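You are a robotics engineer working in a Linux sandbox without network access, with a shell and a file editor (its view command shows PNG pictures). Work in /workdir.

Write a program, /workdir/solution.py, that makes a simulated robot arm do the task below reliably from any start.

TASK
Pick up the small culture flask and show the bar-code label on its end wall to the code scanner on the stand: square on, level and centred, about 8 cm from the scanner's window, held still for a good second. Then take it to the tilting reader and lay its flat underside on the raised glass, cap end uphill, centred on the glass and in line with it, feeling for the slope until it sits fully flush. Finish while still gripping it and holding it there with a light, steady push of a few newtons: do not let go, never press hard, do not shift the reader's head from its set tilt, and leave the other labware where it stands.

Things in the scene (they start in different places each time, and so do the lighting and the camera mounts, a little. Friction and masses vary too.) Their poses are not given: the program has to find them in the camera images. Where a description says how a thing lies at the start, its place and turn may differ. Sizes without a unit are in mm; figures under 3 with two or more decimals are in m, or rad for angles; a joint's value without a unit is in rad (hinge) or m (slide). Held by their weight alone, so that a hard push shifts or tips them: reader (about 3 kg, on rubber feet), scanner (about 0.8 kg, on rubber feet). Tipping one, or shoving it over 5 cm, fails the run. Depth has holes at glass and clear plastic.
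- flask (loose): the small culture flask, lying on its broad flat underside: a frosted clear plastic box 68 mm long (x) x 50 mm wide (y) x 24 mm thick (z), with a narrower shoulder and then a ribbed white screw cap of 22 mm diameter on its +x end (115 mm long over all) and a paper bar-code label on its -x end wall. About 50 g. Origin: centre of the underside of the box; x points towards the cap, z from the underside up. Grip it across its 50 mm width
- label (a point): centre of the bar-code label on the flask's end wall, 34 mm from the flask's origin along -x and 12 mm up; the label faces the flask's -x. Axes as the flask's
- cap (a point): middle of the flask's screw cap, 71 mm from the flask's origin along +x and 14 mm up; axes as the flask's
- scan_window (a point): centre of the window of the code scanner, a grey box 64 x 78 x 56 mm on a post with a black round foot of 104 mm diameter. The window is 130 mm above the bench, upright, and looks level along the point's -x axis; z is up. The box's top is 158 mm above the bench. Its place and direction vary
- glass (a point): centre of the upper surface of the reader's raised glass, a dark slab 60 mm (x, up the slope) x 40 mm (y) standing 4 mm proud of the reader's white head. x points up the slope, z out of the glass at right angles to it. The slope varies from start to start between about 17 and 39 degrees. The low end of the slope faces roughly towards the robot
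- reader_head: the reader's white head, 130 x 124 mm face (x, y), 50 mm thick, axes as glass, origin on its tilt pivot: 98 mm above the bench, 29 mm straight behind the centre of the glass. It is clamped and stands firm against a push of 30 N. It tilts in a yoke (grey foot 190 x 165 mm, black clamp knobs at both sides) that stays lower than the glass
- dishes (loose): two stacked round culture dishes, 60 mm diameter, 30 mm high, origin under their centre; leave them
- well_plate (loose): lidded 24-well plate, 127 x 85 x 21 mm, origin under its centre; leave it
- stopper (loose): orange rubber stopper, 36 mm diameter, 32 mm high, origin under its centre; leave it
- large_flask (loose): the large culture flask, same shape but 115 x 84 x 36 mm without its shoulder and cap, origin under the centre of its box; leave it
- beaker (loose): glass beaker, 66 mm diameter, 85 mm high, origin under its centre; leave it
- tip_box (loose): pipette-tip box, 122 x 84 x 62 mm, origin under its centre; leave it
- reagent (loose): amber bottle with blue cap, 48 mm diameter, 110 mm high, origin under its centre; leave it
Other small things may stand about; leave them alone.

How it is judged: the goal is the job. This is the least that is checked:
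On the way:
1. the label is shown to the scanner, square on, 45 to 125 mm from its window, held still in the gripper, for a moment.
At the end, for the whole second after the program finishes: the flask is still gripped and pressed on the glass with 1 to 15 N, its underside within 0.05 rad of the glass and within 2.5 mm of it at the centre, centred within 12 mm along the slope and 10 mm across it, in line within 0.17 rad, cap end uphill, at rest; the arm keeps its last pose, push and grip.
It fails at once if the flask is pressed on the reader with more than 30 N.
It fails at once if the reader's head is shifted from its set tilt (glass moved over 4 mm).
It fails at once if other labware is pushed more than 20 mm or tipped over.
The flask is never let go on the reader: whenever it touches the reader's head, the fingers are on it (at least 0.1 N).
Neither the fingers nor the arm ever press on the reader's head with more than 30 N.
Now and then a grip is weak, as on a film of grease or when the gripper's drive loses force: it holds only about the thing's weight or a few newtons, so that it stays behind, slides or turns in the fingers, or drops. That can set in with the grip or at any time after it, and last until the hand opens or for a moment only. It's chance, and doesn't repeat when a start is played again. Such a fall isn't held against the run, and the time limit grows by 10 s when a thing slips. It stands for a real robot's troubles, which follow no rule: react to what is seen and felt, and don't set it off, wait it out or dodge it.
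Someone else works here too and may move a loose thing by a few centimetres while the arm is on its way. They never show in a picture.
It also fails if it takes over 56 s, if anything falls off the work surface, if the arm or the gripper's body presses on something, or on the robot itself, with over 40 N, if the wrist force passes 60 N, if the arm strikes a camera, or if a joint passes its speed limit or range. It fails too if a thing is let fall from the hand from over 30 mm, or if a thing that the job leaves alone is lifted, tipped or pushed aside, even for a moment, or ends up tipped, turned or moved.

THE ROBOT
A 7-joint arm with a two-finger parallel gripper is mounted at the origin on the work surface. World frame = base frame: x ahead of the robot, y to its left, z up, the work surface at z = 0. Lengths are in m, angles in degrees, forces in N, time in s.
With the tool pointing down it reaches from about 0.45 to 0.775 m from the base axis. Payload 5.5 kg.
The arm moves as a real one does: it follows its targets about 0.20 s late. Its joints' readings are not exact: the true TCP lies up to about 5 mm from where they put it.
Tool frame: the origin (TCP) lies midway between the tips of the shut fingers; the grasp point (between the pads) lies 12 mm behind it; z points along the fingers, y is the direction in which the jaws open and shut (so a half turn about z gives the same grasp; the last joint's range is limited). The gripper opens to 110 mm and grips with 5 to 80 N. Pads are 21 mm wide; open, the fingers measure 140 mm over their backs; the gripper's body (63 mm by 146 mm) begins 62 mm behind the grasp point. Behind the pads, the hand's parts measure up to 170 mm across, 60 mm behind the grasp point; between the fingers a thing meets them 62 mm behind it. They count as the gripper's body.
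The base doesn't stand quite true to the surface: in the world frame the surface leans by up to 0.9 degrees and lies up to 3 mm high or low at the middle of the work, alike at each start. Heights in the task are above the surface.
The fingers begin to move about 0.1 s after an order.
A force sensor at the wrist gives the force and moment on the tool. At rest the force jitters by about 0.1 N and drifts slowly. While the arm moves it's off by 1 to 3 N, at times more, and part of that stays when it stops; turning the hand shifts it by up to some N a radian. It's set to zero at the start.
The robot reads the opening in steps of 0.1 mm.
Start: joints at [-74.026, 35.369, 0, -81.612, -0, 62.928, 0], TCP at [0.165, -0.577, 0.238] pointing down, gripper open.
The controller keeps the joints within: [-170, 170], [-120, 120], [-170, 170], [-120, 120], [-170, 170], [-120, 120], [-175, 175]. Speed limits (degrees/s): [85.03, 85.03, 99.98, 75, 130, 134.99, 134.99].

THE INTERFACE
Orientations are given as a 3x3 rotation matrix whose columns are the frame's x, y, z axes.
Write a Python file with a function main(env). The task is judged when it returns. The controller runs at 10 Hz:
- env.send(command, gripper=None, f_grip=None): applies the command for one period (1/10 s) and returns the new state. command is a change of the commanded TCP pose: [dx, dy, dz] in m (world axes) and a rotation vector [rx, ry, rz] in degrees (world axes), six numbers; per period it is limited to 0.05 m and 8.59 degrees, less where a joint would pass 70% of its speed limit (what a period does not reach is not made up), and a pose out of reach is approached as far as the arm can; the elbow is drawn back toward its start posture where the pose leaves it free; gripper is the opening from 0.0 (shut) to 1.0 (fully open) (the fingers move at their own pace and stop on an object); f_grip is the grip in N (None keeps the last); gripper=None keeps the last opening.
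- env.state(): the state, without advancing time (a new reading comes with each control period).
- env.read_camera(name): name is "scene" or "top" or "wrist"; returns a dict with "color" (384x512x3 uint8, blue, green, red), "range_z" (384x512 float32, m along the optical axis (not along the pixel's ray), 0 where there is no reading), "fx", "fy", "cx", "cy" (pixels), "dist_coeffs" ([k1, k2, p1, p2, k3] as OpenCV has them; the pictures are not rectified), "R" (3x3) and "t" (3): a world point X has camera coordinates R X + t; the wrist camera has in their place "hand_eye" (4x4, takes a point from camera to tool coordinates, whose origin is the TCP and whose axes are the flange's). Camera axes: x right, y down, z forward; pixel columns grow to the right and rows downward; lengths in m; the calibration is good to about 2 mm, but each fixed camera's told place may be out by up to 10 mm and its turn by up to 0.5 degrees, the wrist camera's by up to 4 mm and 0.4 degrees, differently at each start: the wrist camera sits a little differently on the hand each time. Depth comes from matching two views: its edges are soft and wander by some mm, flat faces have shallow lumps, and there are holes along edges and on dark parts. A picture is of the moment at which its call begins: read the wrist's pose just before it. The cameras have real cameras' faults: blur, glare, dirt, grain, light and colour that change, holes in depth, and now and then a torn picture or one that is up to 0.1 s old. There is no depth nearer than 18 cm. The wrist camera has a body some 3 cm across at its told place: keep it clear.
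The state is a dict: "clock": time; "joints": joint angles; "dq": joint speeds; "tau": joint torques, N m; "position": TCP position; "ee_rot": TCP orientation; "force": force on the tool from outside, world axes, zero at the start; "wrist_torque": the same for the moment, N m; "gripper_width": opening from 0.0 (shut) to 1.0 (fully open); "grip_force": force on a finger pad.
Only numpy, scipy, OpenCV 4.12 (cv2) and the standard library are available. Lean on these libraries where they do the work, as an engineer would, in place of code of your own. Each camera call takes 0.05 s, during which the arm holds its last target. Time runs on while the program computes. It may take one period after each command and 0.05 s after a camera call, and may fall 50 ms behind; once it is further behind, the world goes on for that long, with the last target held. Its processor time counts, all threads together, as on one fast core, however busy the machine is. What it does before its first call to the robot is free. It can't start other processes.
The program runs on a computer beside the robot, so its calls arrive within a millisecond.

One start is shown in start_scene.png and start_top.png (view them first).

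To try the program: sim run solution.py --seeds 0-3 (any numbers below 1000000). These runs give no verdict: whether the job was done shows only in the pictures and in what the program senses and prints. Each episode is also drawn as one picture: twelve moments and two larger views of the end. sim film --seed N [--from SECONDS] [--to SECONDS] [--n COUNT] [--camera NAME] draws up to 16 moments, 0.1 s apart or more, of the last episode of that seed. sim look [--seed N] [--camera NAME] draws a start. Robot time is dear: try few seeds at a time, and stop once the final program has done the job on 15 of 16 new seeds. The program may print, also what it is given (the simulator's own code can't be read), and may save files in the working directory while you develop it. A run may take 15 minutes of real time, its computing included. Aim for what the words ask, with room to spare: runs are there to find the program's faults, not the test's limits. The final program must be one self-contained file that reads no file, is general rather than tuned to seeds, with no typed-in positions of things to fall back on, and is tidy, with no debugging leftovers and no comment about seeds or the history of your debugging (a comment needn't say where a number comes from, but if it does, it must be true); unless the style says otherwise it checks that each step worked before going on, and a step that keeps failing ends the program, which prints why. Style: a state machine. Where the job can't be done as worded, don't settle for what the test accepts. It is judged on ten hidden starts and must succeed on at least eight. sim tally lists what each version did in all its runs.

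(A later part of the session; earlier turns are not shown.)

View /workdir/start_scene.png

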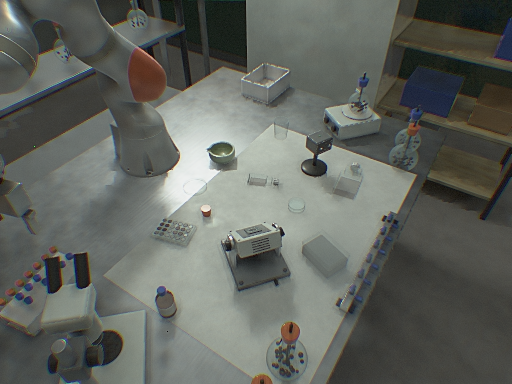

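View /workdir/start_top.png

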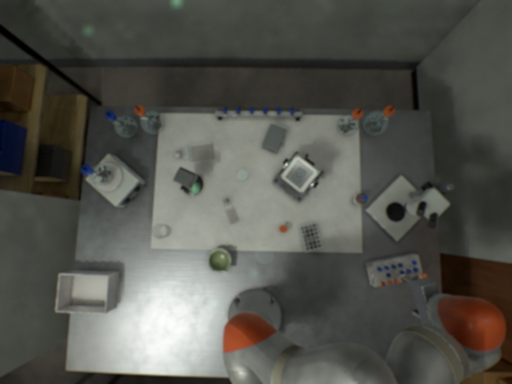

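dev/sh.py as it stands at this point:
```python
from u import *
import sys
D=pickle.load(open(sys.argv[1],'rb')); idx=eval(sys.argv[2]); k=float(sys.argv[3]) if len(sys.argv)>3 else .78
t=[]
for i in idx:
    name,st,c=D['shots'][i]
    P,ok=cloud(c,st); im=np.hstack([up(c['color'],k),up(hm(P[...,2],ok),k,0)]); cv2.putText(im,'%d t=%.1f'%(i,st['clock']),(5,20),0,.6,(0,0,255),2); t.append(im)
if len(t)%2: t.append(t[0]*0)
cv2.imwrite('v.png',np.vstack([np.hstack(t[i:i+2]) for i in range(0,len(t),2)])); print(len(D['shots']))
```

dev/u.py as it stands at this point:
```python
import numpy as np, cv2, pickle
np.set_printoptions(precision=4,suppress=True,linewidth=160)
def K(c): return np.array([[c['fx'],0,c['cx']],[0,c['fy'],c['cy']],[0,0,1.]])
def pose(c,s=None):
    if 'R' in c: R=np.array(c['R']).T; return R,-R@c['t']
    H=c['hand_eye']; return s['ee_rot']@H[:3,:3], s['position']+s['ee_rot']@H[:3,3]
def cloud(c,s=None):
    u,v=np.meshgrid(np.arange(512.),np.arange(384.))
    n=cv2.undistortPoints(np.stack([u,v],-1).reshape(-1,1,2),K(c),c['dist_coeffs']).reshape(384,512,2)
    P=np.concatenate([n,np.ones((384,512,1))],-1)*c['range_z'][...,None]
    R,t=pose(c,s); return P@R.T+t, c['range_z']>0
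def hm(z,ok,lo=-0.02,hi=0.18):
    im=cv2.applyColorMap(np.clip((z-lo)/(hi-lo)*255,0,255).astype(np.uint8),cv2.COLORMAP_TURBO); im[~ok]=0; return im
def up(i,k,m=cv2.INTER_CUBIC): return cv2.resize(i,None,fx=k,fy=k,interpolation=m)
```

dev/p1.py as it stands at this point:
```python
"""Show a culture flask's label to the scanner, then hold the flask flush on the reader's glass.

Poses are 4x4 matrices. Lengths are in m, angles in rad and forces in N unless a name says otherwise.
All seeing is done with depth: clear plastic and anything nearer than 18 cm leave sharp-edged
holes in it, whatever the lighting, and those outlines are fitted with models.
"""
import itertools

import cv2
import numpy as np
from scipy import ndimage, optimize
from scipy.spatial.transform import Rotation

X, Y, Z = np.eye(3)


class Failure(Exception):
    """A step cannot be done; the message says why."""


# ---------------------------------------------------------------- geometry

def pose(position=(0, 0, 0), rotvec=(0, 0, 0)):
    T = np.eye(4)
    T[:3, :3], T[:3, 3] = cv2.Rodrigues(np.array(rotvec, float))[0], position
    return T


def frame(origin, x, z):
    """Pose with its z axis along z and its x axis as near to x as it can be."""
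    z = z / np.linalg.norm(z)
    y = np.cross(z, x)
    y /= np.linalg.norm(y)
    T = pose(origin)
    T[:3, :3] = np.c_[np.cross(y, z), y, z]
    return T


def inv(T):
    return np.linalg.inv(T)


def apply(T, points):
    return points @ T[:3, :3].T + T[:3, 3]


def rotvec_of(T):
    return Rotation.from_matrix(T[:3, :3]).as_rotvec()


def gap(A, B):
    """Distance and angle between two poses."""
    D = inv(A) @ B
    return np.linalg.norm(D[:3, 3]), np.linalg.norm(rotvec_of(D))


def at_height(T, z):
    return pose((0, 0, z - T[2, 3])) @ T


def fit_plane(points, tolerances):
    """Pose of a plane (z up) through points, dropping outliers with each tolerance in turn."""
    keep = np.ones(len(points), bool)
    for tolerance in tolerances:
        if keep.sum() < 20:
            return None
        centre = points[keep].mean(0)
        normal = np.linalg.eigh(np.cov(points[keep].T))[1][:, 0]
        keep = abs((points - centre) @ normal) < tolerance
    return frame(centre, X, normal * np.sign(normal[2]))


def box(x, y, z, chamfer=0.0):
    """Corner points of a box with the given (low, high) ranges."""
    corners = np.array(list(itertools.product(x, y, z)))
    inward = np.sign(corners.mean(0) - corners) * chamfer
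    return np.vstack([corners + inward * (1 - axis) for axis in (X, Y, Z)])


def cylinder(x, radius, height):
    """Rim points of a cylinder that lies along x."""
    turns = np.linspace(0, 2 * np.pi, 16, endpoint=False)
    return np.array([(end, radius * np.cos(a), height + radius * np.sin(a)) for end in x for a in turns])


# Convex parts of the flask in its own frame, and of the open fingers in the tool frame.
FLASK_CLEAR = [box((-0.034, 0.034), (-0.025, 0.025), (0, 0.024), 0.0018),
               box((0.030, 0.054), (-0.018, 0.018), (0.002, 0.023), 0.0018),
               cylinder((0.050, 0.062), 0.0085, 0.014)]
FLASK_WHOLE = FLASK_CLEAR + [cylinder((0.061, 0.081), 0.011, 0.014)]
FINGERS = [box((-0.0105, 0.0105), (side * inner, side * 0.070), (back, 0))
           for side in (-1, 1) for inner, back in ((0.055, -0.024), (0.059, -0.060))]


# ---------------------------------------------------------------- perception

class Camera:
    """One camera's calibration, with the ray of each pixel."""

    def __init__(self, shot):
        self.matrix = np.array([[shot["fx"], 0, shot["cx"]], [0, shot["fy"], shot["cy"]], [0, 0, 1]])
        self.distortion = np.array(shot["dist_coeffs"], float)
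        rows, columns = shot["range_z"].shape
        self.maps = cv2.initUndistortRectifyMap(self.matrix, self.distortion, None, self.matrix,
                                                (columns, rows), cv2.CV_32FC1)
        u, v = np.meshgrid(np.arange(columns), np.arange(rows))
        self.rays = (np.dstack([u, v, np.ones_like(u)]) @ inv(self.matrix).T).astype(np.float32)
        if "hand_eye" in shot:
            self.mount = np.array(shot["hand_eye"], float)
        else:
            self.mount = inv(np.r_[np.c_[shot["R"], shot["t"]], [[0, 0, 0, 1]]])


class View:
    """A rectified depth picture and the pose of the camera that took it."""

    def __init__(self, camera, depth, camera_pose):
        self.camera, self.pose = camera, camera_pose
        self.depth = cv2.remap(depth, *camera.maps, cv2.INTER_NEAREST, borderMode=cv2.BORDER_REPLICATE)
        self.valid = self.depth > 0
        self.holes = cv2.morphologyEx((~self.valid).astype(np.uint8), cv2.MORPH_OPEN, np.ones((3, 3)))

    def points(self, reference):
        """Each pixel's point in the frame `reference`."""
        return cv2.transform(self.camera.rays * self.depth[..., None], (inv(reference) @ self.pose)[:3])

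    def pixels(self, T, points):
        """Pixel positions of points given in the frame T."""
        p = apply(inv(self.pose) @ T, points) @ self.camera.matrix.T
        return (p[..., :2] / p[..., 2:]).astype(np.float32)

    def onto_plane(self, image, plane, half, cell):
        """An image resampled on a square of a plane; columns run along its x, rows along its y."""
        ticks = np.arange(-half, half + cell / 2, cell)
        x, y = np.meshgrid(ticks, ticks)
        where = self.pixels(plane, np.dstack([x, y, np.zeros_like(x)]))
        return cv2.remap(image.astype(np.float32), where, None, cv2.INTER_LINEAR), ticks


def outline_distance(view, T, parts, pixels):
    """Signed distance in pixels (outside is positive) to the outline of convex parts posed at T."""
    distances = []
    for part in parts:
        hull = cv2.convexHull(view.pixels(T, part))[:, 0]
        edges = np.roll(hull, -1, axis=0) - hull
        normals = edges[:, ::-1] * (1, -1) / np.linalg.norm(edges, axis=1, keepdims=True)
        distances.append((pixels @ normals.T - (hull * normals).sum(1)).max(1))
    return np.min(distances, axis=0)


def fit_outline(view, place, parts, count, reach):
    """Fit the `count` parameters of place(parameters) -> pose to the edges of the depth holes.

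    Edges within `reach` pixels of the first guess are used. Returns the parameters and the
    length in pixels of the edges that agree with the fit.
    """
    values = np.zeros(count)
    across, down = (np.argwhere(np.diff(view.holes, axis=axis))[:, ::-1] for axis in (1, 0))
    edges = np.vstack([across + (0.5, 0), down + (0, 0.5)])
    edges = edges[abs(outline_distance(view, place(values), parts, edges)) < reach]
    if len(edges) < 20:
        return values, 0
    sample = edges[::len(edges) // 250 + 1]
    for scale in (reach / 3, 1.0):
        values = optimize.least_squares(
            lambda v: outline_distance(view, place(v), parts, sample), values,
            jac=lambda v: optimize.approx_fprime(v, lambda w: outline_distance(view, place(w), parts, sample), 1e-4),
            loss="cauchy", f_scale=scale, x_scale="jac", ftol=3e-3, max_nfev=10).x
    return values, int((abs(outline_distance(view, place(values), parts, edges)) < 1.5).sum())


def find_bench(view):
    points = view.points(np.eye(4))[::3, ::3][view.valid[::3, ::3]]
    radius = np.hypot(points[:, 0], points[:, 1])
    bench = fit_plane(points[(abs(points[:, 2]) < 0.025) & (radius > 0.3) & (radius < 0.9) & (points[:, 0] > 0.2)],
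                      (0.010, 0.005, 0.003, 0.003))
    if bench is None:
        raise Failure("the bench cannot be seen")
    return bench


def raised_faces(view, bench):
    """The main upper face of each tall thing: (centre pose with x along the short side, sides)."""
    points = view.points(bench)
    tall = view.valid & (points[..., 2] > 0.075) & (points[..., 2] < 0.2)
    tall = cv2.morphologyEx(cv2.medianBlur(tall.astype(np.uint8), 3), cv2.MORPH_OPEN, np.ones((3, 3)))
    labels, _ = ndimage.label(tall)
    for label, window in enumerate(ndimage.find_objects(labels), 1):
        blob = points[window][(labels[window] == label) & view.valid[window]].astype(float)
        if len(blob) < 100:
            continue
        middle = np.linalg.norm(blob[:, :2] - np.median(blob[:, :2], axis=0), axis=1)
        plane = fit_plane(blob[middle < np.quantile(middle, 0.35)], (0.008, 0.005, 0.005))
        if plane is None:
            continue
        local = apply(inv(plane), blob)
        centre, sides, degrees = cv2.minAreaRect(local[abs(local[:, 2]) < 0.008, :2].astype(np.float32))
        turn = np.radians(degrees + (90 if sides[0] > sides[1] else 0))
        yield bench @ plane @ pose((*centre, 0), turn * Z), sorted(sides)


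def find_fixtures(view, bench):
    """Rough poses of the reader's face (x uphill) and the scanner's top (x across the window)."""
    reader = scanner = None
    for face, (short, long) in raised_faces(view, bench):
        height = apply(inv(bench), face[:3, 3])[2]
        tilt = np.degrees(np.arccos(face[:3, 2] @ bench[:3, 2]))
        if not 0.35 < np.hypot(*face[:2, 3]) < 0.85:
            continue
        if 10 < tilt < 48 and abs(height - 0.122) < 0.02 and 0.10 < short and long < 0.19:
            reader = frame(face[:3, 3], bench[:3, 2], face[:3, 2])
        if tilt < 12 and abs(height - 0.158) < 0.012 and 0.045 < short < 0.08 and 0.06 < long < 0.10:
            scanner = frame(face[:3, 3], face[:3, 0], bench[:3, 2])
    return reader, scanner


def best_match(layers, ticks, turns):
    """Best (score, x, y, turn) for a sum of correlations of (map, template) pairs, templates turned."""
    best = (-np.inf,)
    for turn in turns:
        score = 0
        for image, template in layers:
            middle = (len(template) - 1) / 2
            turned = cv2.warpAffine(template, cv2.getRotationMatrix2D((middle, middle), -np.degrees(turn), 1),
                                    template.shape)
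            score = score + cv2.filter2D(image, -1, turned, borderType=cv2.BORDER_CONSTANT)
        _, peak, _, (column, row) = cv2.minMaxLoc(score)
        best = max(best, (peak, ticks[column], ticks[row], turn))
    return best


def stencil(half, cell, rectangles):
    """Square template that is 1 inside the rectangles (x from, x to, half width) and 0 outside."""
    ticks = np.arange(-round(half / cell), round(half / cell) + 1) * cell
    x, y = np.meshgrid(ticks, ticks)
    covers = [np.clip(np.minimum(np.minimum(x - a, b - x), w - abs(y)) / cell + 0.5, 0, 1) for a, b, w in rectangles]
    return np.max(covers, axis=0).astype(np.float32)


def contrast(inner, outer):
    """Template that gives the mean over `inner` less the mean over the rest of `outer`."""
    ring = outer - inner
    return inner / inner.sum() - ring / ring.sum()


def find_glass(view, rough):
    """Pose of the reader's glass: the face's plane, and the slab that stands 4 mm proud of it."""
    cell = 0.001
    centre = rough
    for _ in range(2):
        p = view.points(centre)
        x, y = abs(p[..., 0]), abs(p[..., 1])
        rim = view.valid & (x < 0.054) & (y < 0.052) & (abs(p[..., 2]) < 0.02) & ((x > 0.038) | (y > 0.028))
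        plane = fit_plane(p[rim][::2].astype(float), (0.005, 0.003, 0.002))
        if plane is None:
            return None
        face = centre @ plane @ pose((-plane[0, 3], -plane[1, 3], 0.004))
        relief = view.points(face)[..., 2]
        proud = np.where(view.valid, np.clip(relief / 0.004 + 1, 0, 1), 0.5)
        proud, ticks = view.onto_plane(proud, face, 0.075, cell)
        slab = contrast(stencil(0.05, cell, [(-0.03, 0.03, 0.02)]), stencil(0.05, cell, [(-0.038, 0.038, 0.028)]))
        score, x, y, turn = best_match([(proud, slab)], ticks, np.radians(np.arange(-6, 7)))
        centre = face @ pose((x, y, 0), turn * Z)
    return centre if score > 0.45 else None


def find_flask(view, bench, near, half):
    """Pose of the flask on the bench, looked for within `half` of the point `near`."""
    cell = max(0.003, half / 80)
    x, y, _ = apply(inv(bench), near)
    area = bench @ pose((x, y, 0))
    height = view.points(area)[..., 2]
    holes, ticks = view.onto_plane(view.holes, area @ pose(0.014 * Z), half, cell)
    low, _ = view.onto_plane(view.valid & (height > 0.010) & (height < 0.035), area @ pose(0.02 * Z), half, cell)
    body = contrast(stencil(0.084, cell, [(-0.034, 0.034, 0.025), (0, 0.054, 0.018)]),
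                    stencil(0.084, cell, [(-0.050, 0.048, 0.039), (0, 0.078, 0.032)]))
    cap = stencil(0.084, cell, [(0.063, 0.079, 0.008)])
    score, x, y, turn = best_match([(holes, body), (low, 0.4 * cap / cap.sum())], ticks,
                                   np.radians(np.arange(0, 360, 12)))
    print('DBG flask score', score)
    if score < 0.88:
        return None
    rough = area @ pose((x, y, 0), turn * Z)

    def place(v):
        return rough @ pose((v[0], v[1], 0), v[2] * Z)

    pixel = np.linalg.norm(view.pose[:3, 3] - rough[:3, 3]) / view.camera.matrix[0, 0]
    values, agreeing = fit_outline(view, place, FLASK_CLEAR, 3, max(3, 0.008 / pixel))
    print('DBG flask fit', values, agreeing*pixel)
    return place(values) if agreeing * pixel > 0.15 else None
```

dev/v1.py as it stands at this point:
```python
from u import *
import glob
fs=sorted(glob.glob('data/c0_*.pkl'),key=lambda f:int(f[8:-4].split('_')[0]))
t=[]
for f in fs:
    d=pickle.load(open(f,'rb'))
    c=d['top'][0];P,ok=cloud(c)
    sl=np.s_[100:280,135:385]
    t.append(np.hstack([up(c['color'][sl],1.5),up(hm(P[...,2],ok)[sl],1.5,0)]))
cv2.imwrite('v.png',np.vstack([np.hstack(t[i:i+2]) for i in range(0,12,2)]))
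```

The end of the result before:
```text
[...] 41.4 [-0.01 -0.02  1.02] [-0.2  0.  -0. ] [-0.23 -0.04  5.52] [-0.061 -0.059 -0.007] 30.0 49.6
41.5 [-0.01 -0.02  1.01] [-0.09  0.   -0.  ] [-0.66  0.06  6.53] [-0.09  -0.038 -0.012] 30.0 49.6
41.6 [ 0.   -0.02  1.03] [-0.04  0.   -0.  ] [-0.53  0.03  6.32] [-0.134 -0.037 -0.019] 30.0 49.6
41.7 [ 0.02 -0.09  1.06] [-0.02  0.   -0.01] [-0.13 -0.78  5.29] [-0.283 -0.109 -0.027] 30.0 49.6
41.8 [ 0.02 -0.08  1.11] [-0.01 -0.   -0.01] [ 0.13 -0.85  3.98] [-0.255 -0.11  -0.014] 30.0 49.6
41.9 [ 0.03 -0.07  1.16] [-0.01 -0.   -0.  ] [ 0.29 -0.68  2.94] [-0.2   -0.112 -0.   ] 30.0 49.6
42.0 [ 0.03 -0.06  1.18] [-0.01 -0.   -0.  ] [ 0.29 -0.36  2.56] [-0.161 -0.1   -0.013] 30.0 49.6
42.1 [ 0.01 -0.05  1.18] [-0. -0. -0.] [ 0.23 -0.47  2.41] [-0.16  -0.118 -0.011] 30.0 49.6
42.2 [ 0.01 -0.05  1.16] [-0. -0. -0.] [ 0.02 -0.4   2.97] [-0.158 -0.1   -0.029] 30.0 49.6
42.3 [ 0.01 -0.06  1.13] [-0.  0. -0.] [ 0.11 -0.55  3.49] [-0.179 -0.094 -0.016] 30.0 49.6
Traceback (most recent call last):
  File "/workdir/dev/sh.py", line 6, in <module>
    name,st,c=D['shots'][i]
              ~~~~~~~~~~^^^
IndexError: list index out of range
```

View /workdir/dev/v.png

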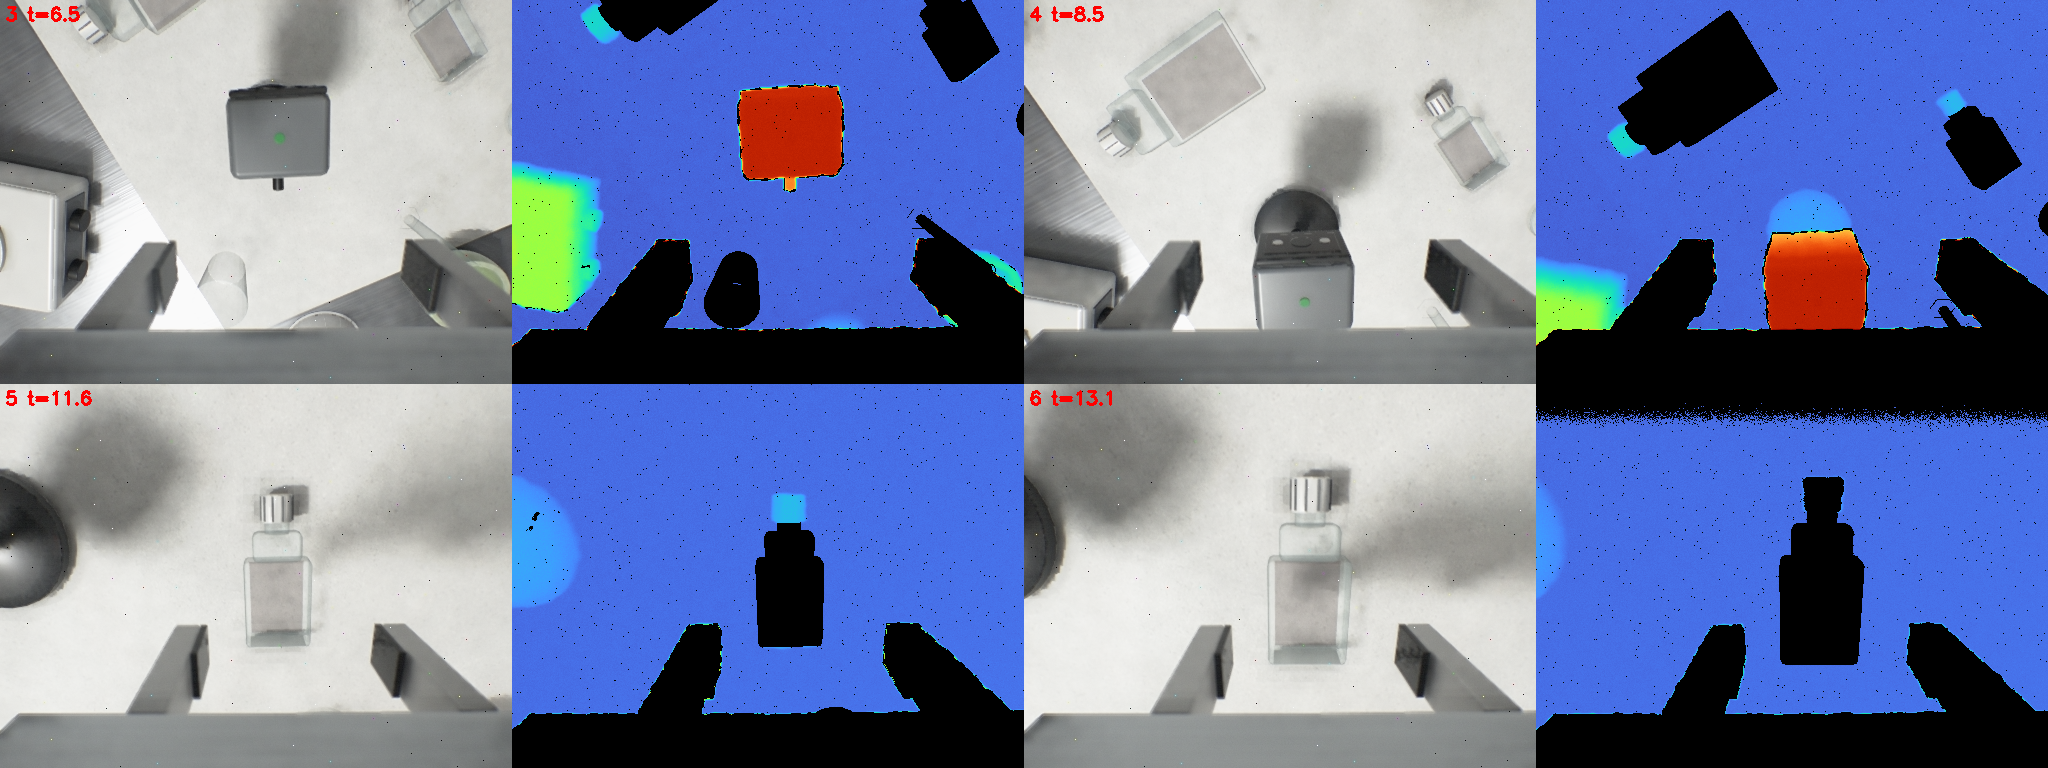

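```bash
cd /workdir/dev; python3 sh.py data/r_2292.pkl "range(7,13)"; cat > t2.py <<'E'
exec(open('p1.py').read()); exec(open('p2.py').read())
import pickle,glob,time
np.set_printoptions(precision=3,suppress=True,linewidth=160)
def tool(st):
    T=pose(st['position']); T[:3,:3]=st['ee_rot']; return T
D=pickle.load(open('data/r_2292.pkl','rb')); t0,g,hold=D['notes'][0]; ims=[]
for i,(n,st,c) in enumerate(D['shots']):
    if i<8: continue
    cam=Camera(c); v=View(cam,c['range_z'],cam.mount); t=time.time()
    place=lambda p: hold@pose(.017*Z)@pose(p[:3],p[3]*Y)@pose(-.017*Z)
    p,k=fit_outline(v,place,FLASK_WHOLE,4,14); print(i,p[:3]*1e3,np.degrees(p[3]),k,time.time()-t)
    im=cv2.cvtColor(cv2.resize(v.holes*120,None,fx=4,fy=4,interpolation=0),cv2.COLOR_GRAY2BGR)
    for q in FLASK_WHOLE: cv2.polylines(im,[((cv2.convexHull(v.pixels(place(p),q))+.5)*4).astype(np.int32)],True,(0,255,0))
    ims.append(im[200:1350,780:1560])
cv2.imwrite('w.png',np.hstack([ims[0],ims[2]]))
for s,_,k in D['log']:
    if 12.5<s['clock']<17: print(round(s['clock'],2),s['position'],s['force'],round(s['grip_force'],1),round(s['gripper_width']*110,1),k)
E
python3 t2.py
```

View /workdir/dev/v.png

View /workdir/dev/w.png

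```text
13
8 [ 0.361 -1.27  -1.015] 4.524852831725283 432 0.08506274223327637
9 [ 0.472 -1.336 -1.07 ] 5.000193969158923 437 0.08404994010925293
10 [ 0.479 -1.322 -0.684] 5.590157004158316 394 0.09192991256713867
11 [ 0.693 -0.873  0.435] 4.819167721586161 347 0.08440136909484863
12 [ 0.583 -0.048  4.083] -2.6355608344295876 161 0.08921337127685547
12.55 [0.551 0.079 0.037] [-7.256 -3.578  0.578] 0.0 80.0 {}
12.65 [0.551 0.079 0.03 ] [-7.004 -4.172  0.01 ] 0.0 80.0 {}
12.75 [0.551 0.079 0.023] [-7.868 -4.632  0.311] 0.0 80.0 {}
12.85 [0.551 0.079 0.018] [-7.447 -4.422 -0.253] 0.0 80.0 {}
12.95 [0.551 0.079 0.015] [-7.081 -4.938 -0.096] 0.0 80.0 {}
13.05 [0.55  0.079 0.014] [-6.883 -4.739 -0.061] 0.0 80.0 {}
13.15 [0.551 0.079 0.013] [-6.722 -4.582  0.037] 0.0 80.0 {}
13.3 [0.551 0.079 0.013] [-6.946 -4.671 -0.11 ] 0.0 80.0 {'gripper': 0.0, 'f_grip': 30}
13.4 [0.551 0.079 0.013] [-7.125 -4.568  0.132] 0.0 54.1 {}
13.5 [0.551 0.079 0.013] [-7.491 -4.514  1.757] 30.0 49.6 {}
13.6 [0.551 0.079 0.013] [-7.677 -4.535  2.036] 30.0 49.6 {}
13.7 [0.551 0.079 0.013] [-7.08  -4.711  0.847] 9.2 49.7 {}
13.8 [0.551 0.079 0.013] [-7.211 -4.769  0.938] 9.0 49.7 {}
13.9 [0.551 0.079 0.013] [-7.143 -4.759  0.966] 9.0 49.7 {}
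14.0 [0.551 0.079 0.013] [-7.071 -4.676  0.984] 9.0 49.7 {}
14.1 [0.551 0.079 0.013] [-7.183 -4.652  0.964] 9.0 49.7 {}
14.2 [0.551 0.079 0.013] [-7.048 -4.632  0.814] 9.0 49.7 {}
14.3 [0.551 0.079 0.013] [-7.086 -4.622  0.998] 9.0 49.7 {}
14.45 [0.55  0.079 0.013] [-7.246 -4.416 -2.184] 9.0 49.7 {}
14.55 [0.55  0.079 0.019] [-6.817 -4.456 -3.697] 30.0 49.6 {}
14.65 [0.551 0.079 0.035] [-7.603 -5.006 -1.854] 30.0 49.6 {}
14.75 [0.551 0.079 0.057] [-7.036 -4.856  0.626] 30.0 49.6 {}
14.85 [0.551 0.08  0.075] [-7.714 -4.254  0.898] 30.0 49.6 {}
14.95 [0.551 0.08  0.085] [-7.472 -4.684  0.566] 30.0 49.6 {}
15.05 [0.551 0.08  0.089] [-7.464 -4.852  0.45 ] 30.0 49.6 {}
15.15 [0.551 0.08  0.091] [-7.728 -4.236 -0.333] 30.0 49.6 {}
15.25 [0.551 0.08  0.092] [-7.157 -4.42  -0.413] 30.0 49.6 {}
15.45 [0.551 0.08  0.093] [-6.908 -4.207 -1.737] 30.0 49.6 {}
15.55 [0.551 0.08  0.099] [-7.483 -5.438 -3.98 ] 30.0 49.6 {}
15.65 [0.551 0.08  0.116] [-5.95  -6.165 -3.645] 30.0 49.6 {}
15.75 [0.551 0.08  0.141] [-5.259 -4.992 -1.219] 30.0 49.6 {}
15.85 [0.552 0.08  0.169] [-6.238 -4.176  0.774] 30.0 49.6 {}
15.95 [0.552 0.08  0.19 ] [-6.807 -3.879  1.795] 30.0 49.6 {}
16.05 [0.551 0.08  0.202] [-6.889 -5.233  1.036] 30.0 49.6 {}
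16.15 [0.551 0.08  0.207] [-6.808 -4.402 -0.399] 30.0 49.6 {}
16.25 [0.551 0.08  0.209] [-6.931 -4.726 -0.245] 30.0 49.6 {}
16.35 [0.551 0.08  0.209] [-7.253 -4.589 -0.351] 30.0 49.6 {}
16.5 [0.551 0.08  0.21 ] [-7.124 -4.307 -0.607] 30.0 49.6 {}
16.6 [0.551 0.079 0.21 ] [-7.23  -4.343 -0.542] 30.0 49.6 {}
16.7 [0.551 0.078 0.21 ] [-7.492 -3.828 -0.769] 30.0 49.6 {}
16.8 [0.551 0.077 0.21 ] [-6.826 -3.928 -0.78 ] 30.0 49.6 {}
16.9 [0.552 0.074 0.21 ] [-6.157 -4.123 -0.575] 30.0 49.6 {}
```

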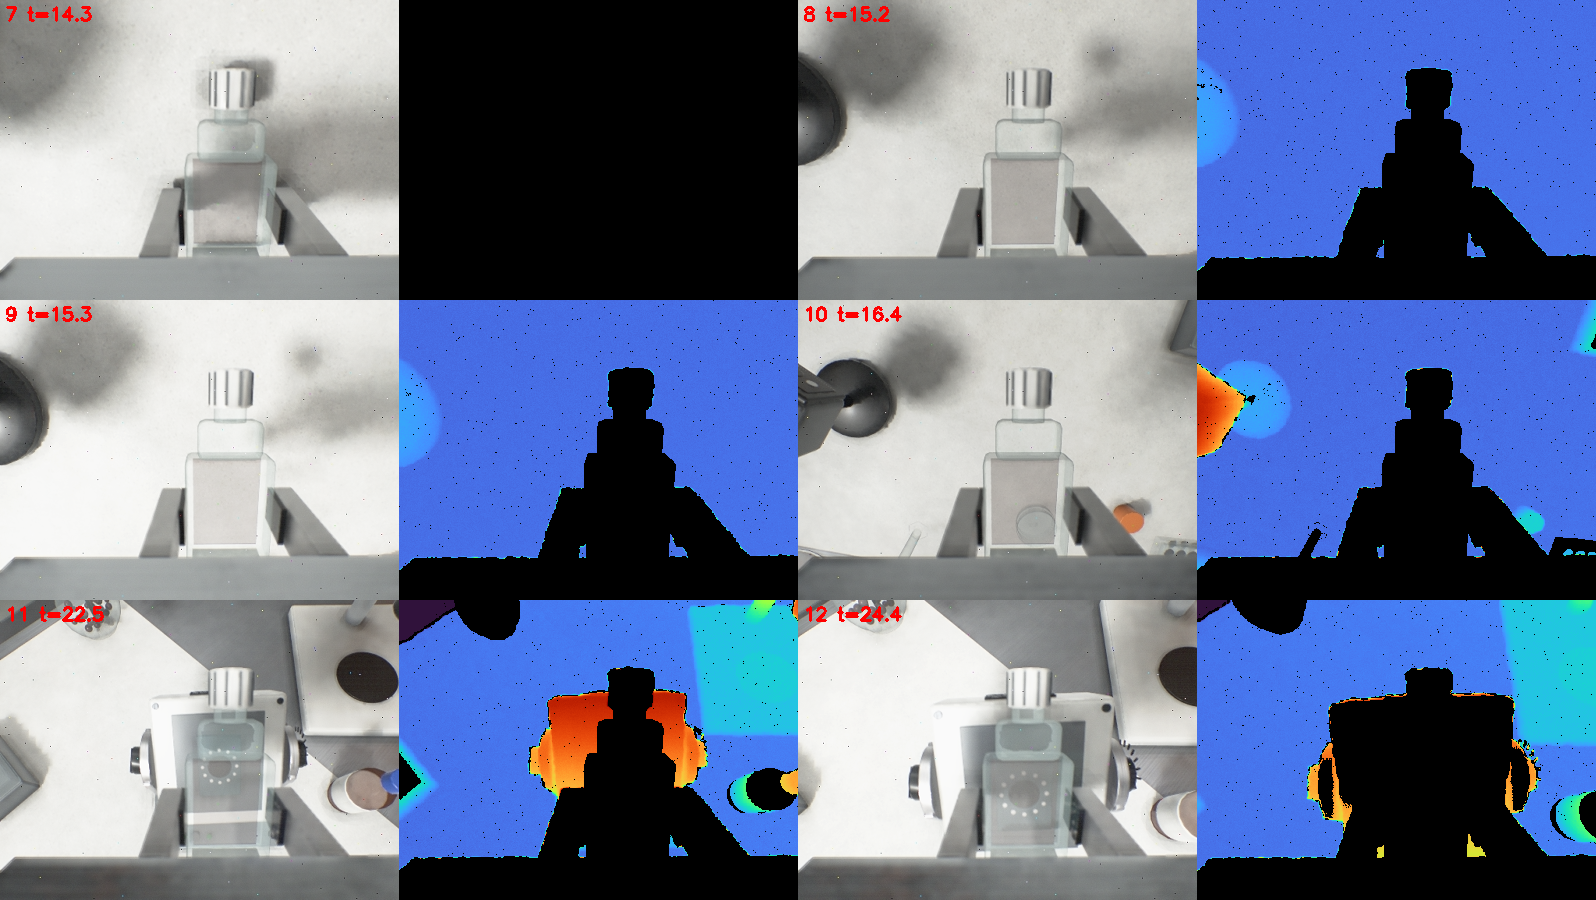

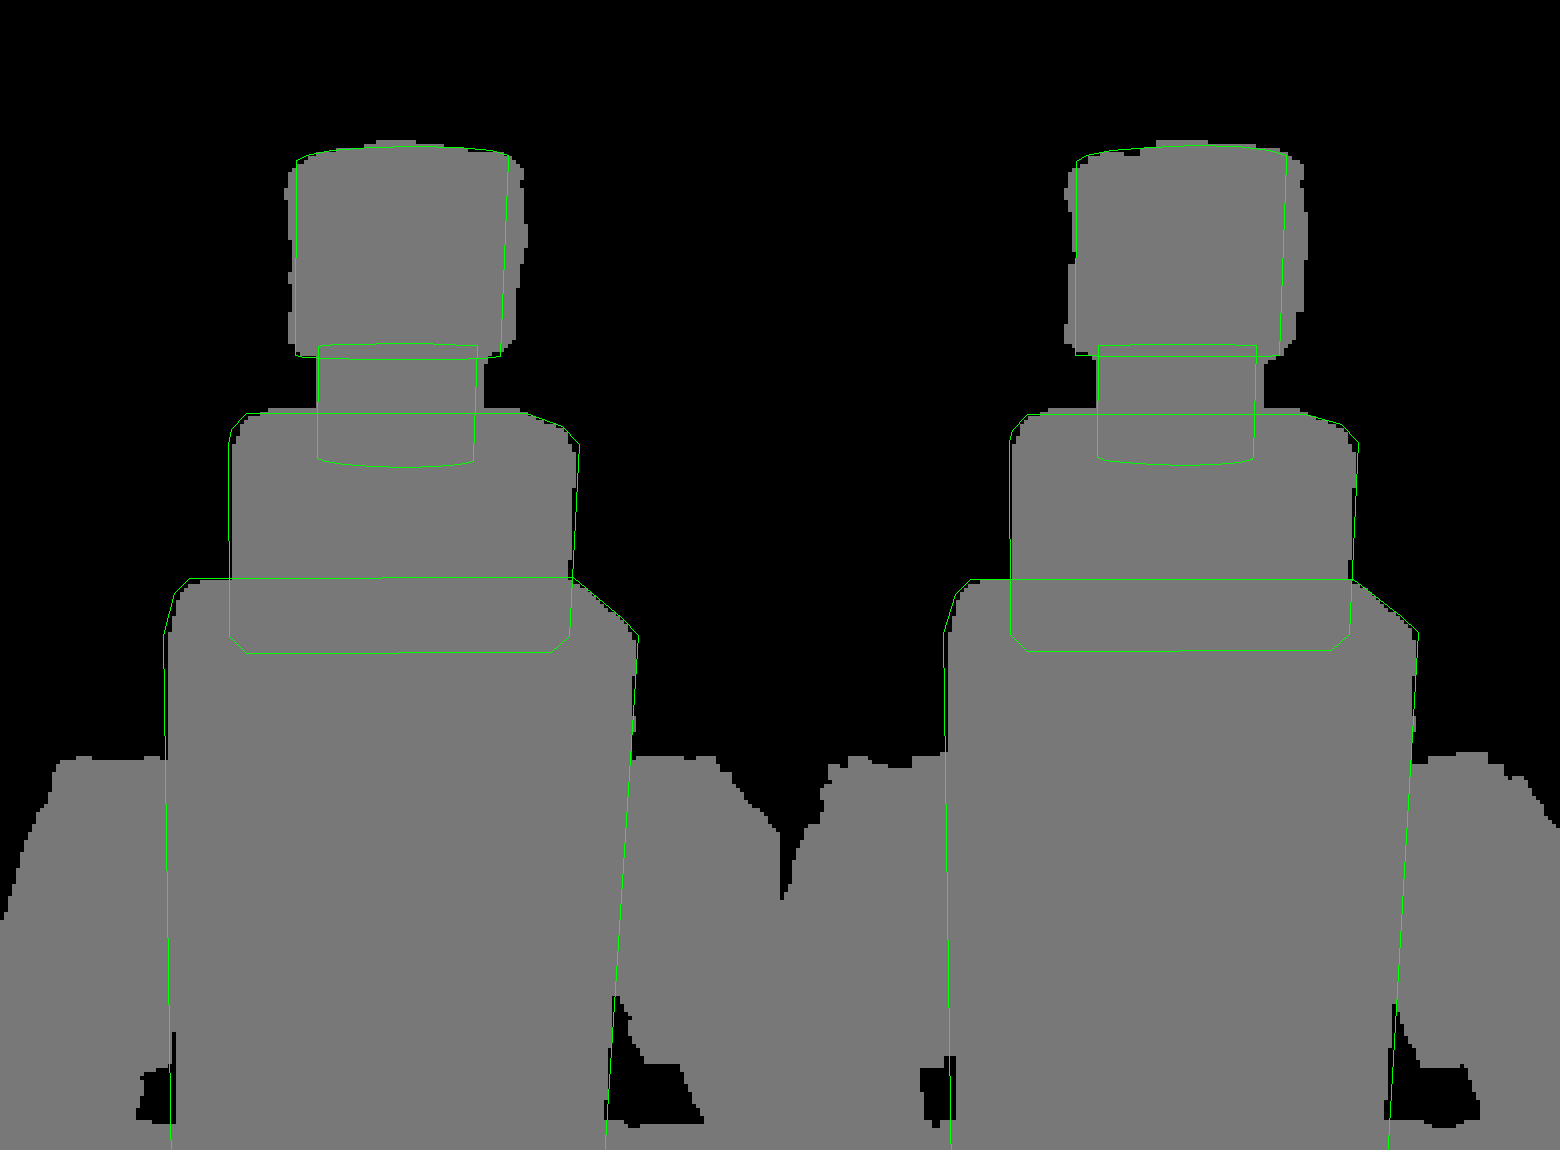

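```bash
cd /workdir/dev; cat > t3.py <<'E'
exec(open('p1.py').read()); exec(open('p2.py').read())
import pickle,glob,time
np.set_printoptions(precision=3,suppress=True,linewidth=160)
def tool(st):
    T=pose(st['position']); T[:3,:3]=st['ee_rot']; return T
D=pickle.load(open('data/r_2292.pkl','rb')); t0,g,hold=D['notes'][0]
S=D['shots']
cv2.imwrite('v.png',np.hstack([cv2.resize(S[i][2]['color'][70:330,235:360],None,fx=4,fy=4,interpolation=cv2.INTER_CUBIC) for i in (7,8,10,12)]))
# glass plane at different ranges
for i in (1,2):
    n,st,c=S[i]; cam=Camera(c); v=View(cam,c['range_z'],tool(st)@cam.mount); p=v.points(g)
    for nm,m in (('glass',(abs(p[...,0])<.025)&(abs(p[...,1])<.016)),('face',(abs(p[...,0])<.056)&(abs(p[...,1])<.055)&(abs(p[...,1])>.028))):
        P=fit_plane(p[m&v.valid&(abs(p[...,2])<.02)].astype(float),(.005,.003)); print(nm,np.degrees(P[:3,2]),P[2,3])
    b=find_bench(v); print('bench',np.degrees(b[:3,2]),b[:3,3], apply(inv(b),g[:3,3]))
im=cv2.remap(S[1][2]['color'],*cam.maps,1)
for k,col in((0,(0,0,255)),):
  for pts in ([[.065,.062,-.004],[.065,-.062,-.004],[-.065,-.062,-.004],[-.065,.062,-.004]],[[.03,.02,0],[.03,-.02,0],[-.03,-.02,0],[-.03,.02,0]]):
    q=v.pixels(g,np.array(pts)); 
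    if im.shape[0]==384: im=cv2.resize(im,None,fx=4,fy=4,interpolation=cv2.INTER_CUBIC)
    cv2.polylines(im,[((q+.5)*4).astype(np.int32)],True,col)
cv2.imwrite('w.png',im[200:1100,600:1600])
E
python3 t3.py
```

View /workdir/dev/v.png

View /workdir/dev/w.png

```text
glass [-0.26   0.13  57.295] -0.0006973266875590155
face [-0.047  0.026 57.296] -0.004127955871673659
bench [-0.163  0.329 57.295] [ 0.545 -0.29   0.01 ] [-0.019 -0.063  0.123]
glass [-0.454  0.601 57.291] -0.0008347565134765217
face [ 0.054  0.002 57.296] -0.004088626167495278
bench [-0.163  0.328 57.295] [ 0.544 -0.29   0.01 ] [-0.019 -0.063  0.123]
```

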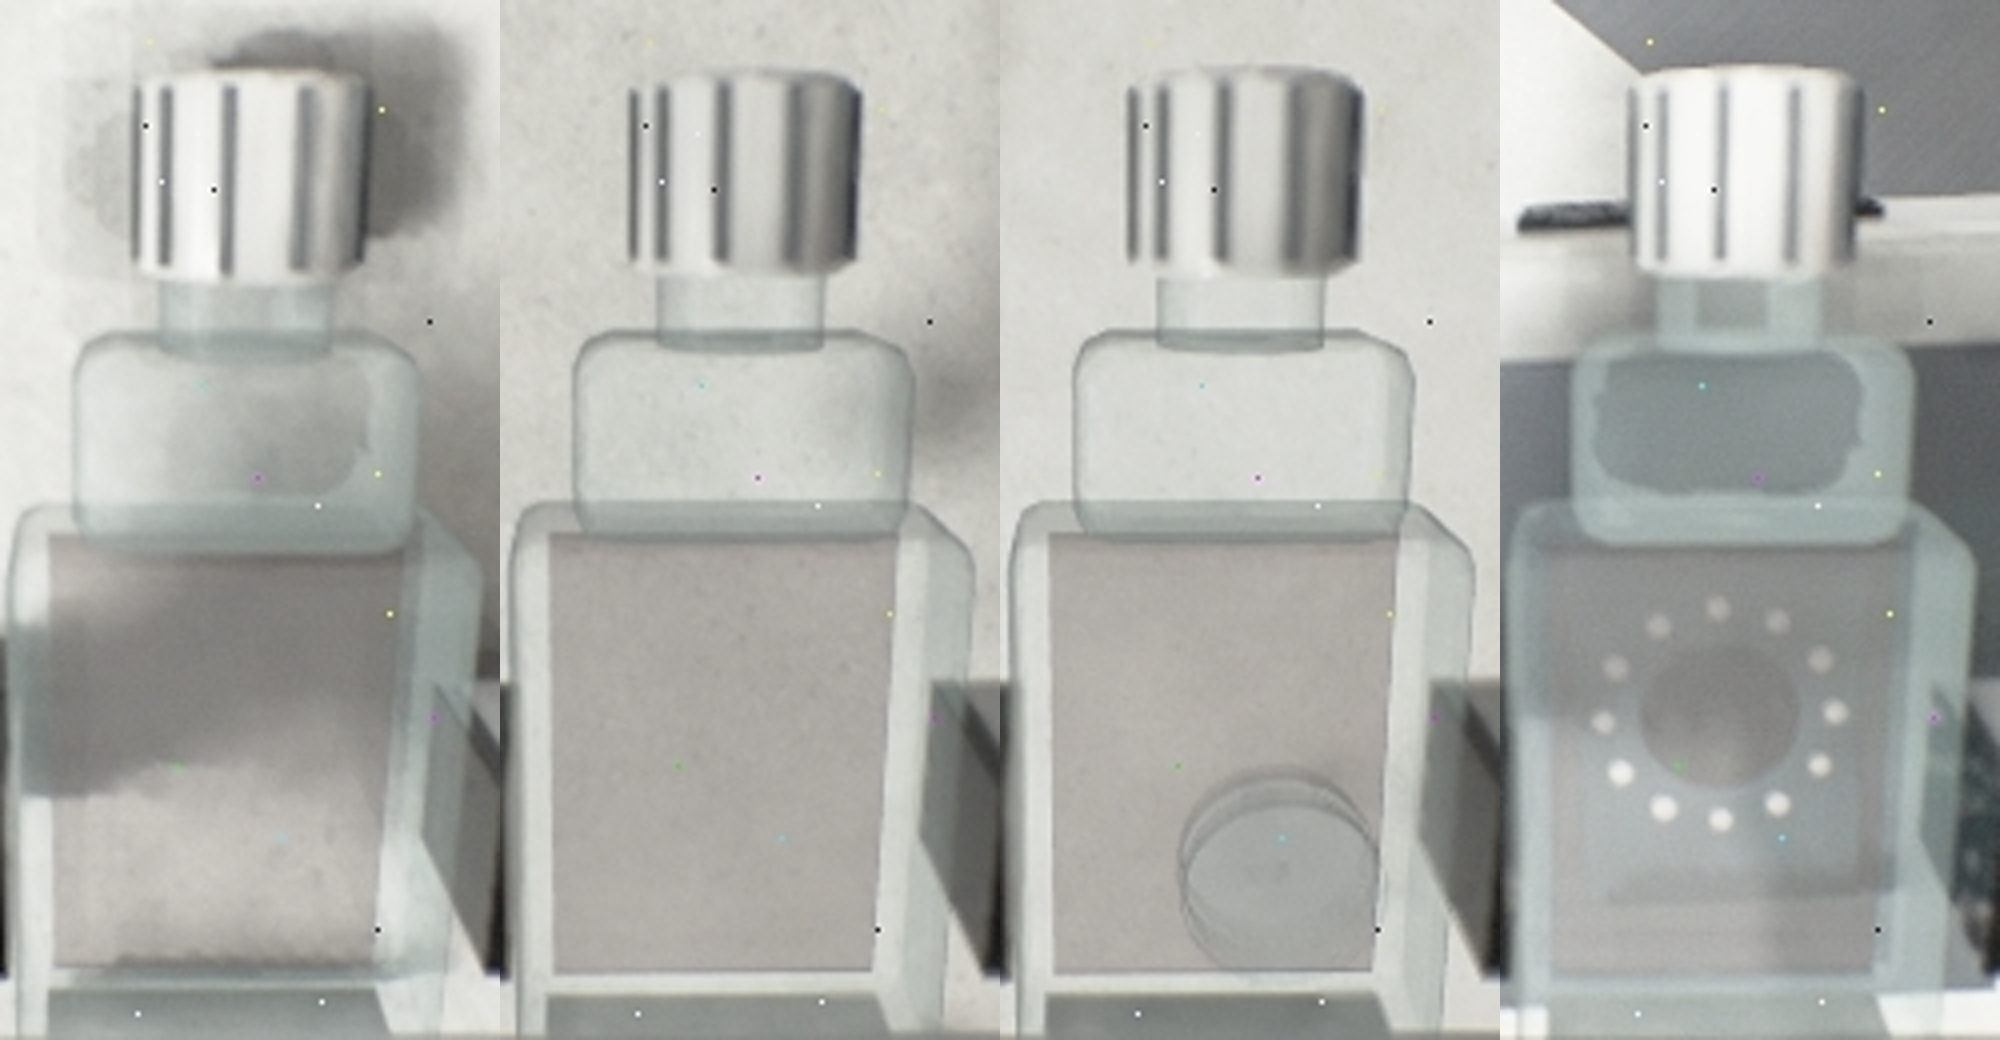

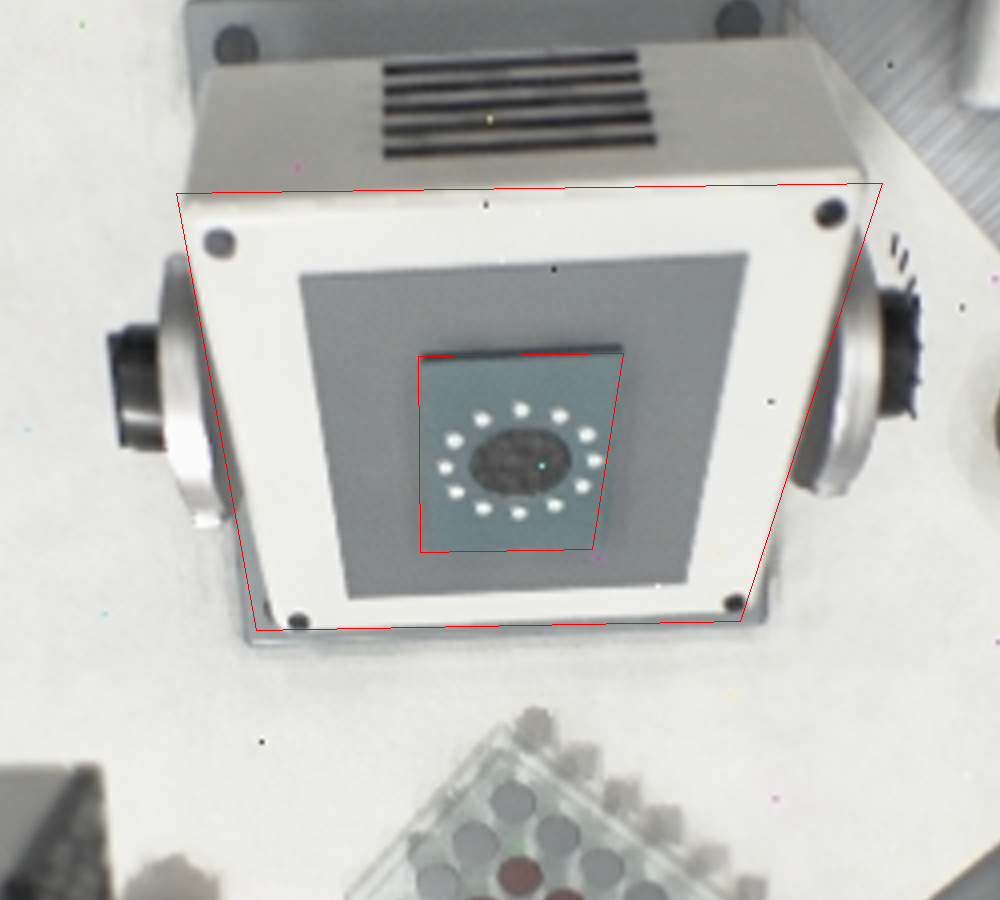

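```bash
cd /workdir/dev; cat > t4.py <<'E'
exec(open('p1.py').read().replace("print('DBG","('DBG")); exec(open('p2.py').read())
import pickle,glob,time
from u import hm
np.set_printoptions(precision=3,suppress=True,linewidth=160)
def tool(st):
    T=pose(st['position']); T[:3,:3]=st['ee_rot']; return T
D=pickle.load(open('data/r_2292.pkl','rb')); t0,g,hold=D['notes'][0]
n,st,c=D['shots'][1]; cam=Camera(c); v=View(cam,c['range_z'],tool(st)@cam.mount); b=find_bench(v)
F=frame(apply(g,-.029*Z),g[:3,0],b[:3,2]); p=v.points(F)[v.valid]
for lo in np.arange(.06,.11,.005):
    for s in (1,-1):
        q=p[(p[:,1]*s>lo)&(p[:,1]*s<lo+.005)&(p[:,2]>-.04)&(abs(p[:,0])<.08)]
        if len(q)>3: print(s,round(lo,3),len(q),np.quantile(q,.03,0),np.quantile(q,.97,0))
fs=sorted(glob.glob('data/c0_*.pkl'),key=lambda f:int(f[8:-4].split('_')[0]))
for f in fs:
    c=pickle.load(open(f,'rb'))['top'][0]; cam=Camera(c); v=View(cam,c['range_z'],cam.mount); b=find_bench(v); r,s=find_fixtures(v,b); fl=find_flask(v,b,np.array([.58,0,0]),.42)
    F=frame(apply(r,-.029*Z),r[:3,0],b[:3,2]); T=inv(F)@fl; print(f,T[:3,3],np.degrees(np.arctan2(T[1,0],T[0,0])).round(),'scanner',apply(inv(fl),s[:3,3]))
E
python3 t4.py
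```

```text
1 0.06 441 [-0.052  0.06  -0.01 ] [0.057 0.065 0.051]
-1 0.06 310 [-0.059 -0.065 -0.014] [ 0.063 -0.06   0.046]
1 0.065 395 [-0.036  0.065  0.004] [0.026 0.07  0.029]
-1 0.065 464 [-0.056 -0.07  -0.015] [ 0.029 -0.065  0.03 ]
1 0.07 180 [-0.043  0.07  -0.008] [0.024 0.075 0.029]
-1 0.07 339 [-0.028 -0.075 -0.016] [ 0.03 -0.07  0.03]
1 0.075 127 [-0.017  0.075 -0.008] [0.01  0.08  0.016]
-1 0.075 122 [-0.037 -0.08  -0.031] [ 0.042 -0.075  0.029]
1 0.08 149 [-0.018  0.08  -0.004] [0.007 0.085 0.014]
-1 0.08 107 [-0.031 -0.085 -0.01 ] [ 0.028 -0.08   0.019]
1 0.085 41 [-0.021  0.085 -0.009] [0.007 0.089 0.01 ]
-1 0.085 123 [-0.008 -0.089 -0.003] [ 0.016 -0.085  0.015]
1 0.09 17 [-0.028  0.09  -0.039] [ 0.006  0.094 -0.007]
-1 0.09 29 [-0.011 -0.095 -0.016] [ 0.017 -0.09   0.007]
1 0.095 4 [-0.011  0.096 -0.036] [ 0.003  0.099 -0.026]
-1 0.095 21 [-0.007 -0.1   -0.038] [ 0.028 -0.095 -0.003]
-1 0.1 13 [-0.051 -0.105 -0.035] [ 0.018 -0.1    0.124]
data/c0_0.pkl [-0.306  0.33  -0.1  ] 56.0 scanner [0.053 0.205 0.158]
data/c0_1_245.pkl [-0.072  0.211 -0.097] -15.0 scanner [-0.216  0.277  0.158]
data/c0_2_3636.pkl [-0.239  0.259 -0.097] -18.0 scanner [-0.369  0.17   0.158]
data/c0_3_1754.pkl [-0.215  0.374 -0.096] -19.0 scanner [-0.301  0.1    0.158]
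data/c0_4_1189.pkl [-0.286  0.189 -0.098] -15.0 scanner [-0.117  0.206  0.158]
data/c0_5_1611.pkl [-0.003  0.158 -0.096] -3.0 scanner [-0.231  0.241  0.159]
data/c0_6_4011.pkl [-0.181 -0.047 -0.098] -55.0 scanner [-0.479  0.101  0.159]
data/c0_7_2129.pkl [-0.108  0.212 -0.098] -18.0 scanner [-0.363  0.195  0.158]
data/c0_8_5235.pkl [-0.298  0.252 -0.096] -41.0 scanner [-0.159  0.15   0.159]
data/c0_9_317.pkl [-0.1    0.253 -0.096] -75.0 scanner [-0.367 -0.218  0.156]
data/c0_10_257.pkl [-0.195  0.128 -0.097] 25.0 scanner [-0.098  0.316  0.157]
data/c0_11_4391.pkl [-0.203  0.221 -0.098] 19.0 scanner [-0.122  0.322  0.158]
```

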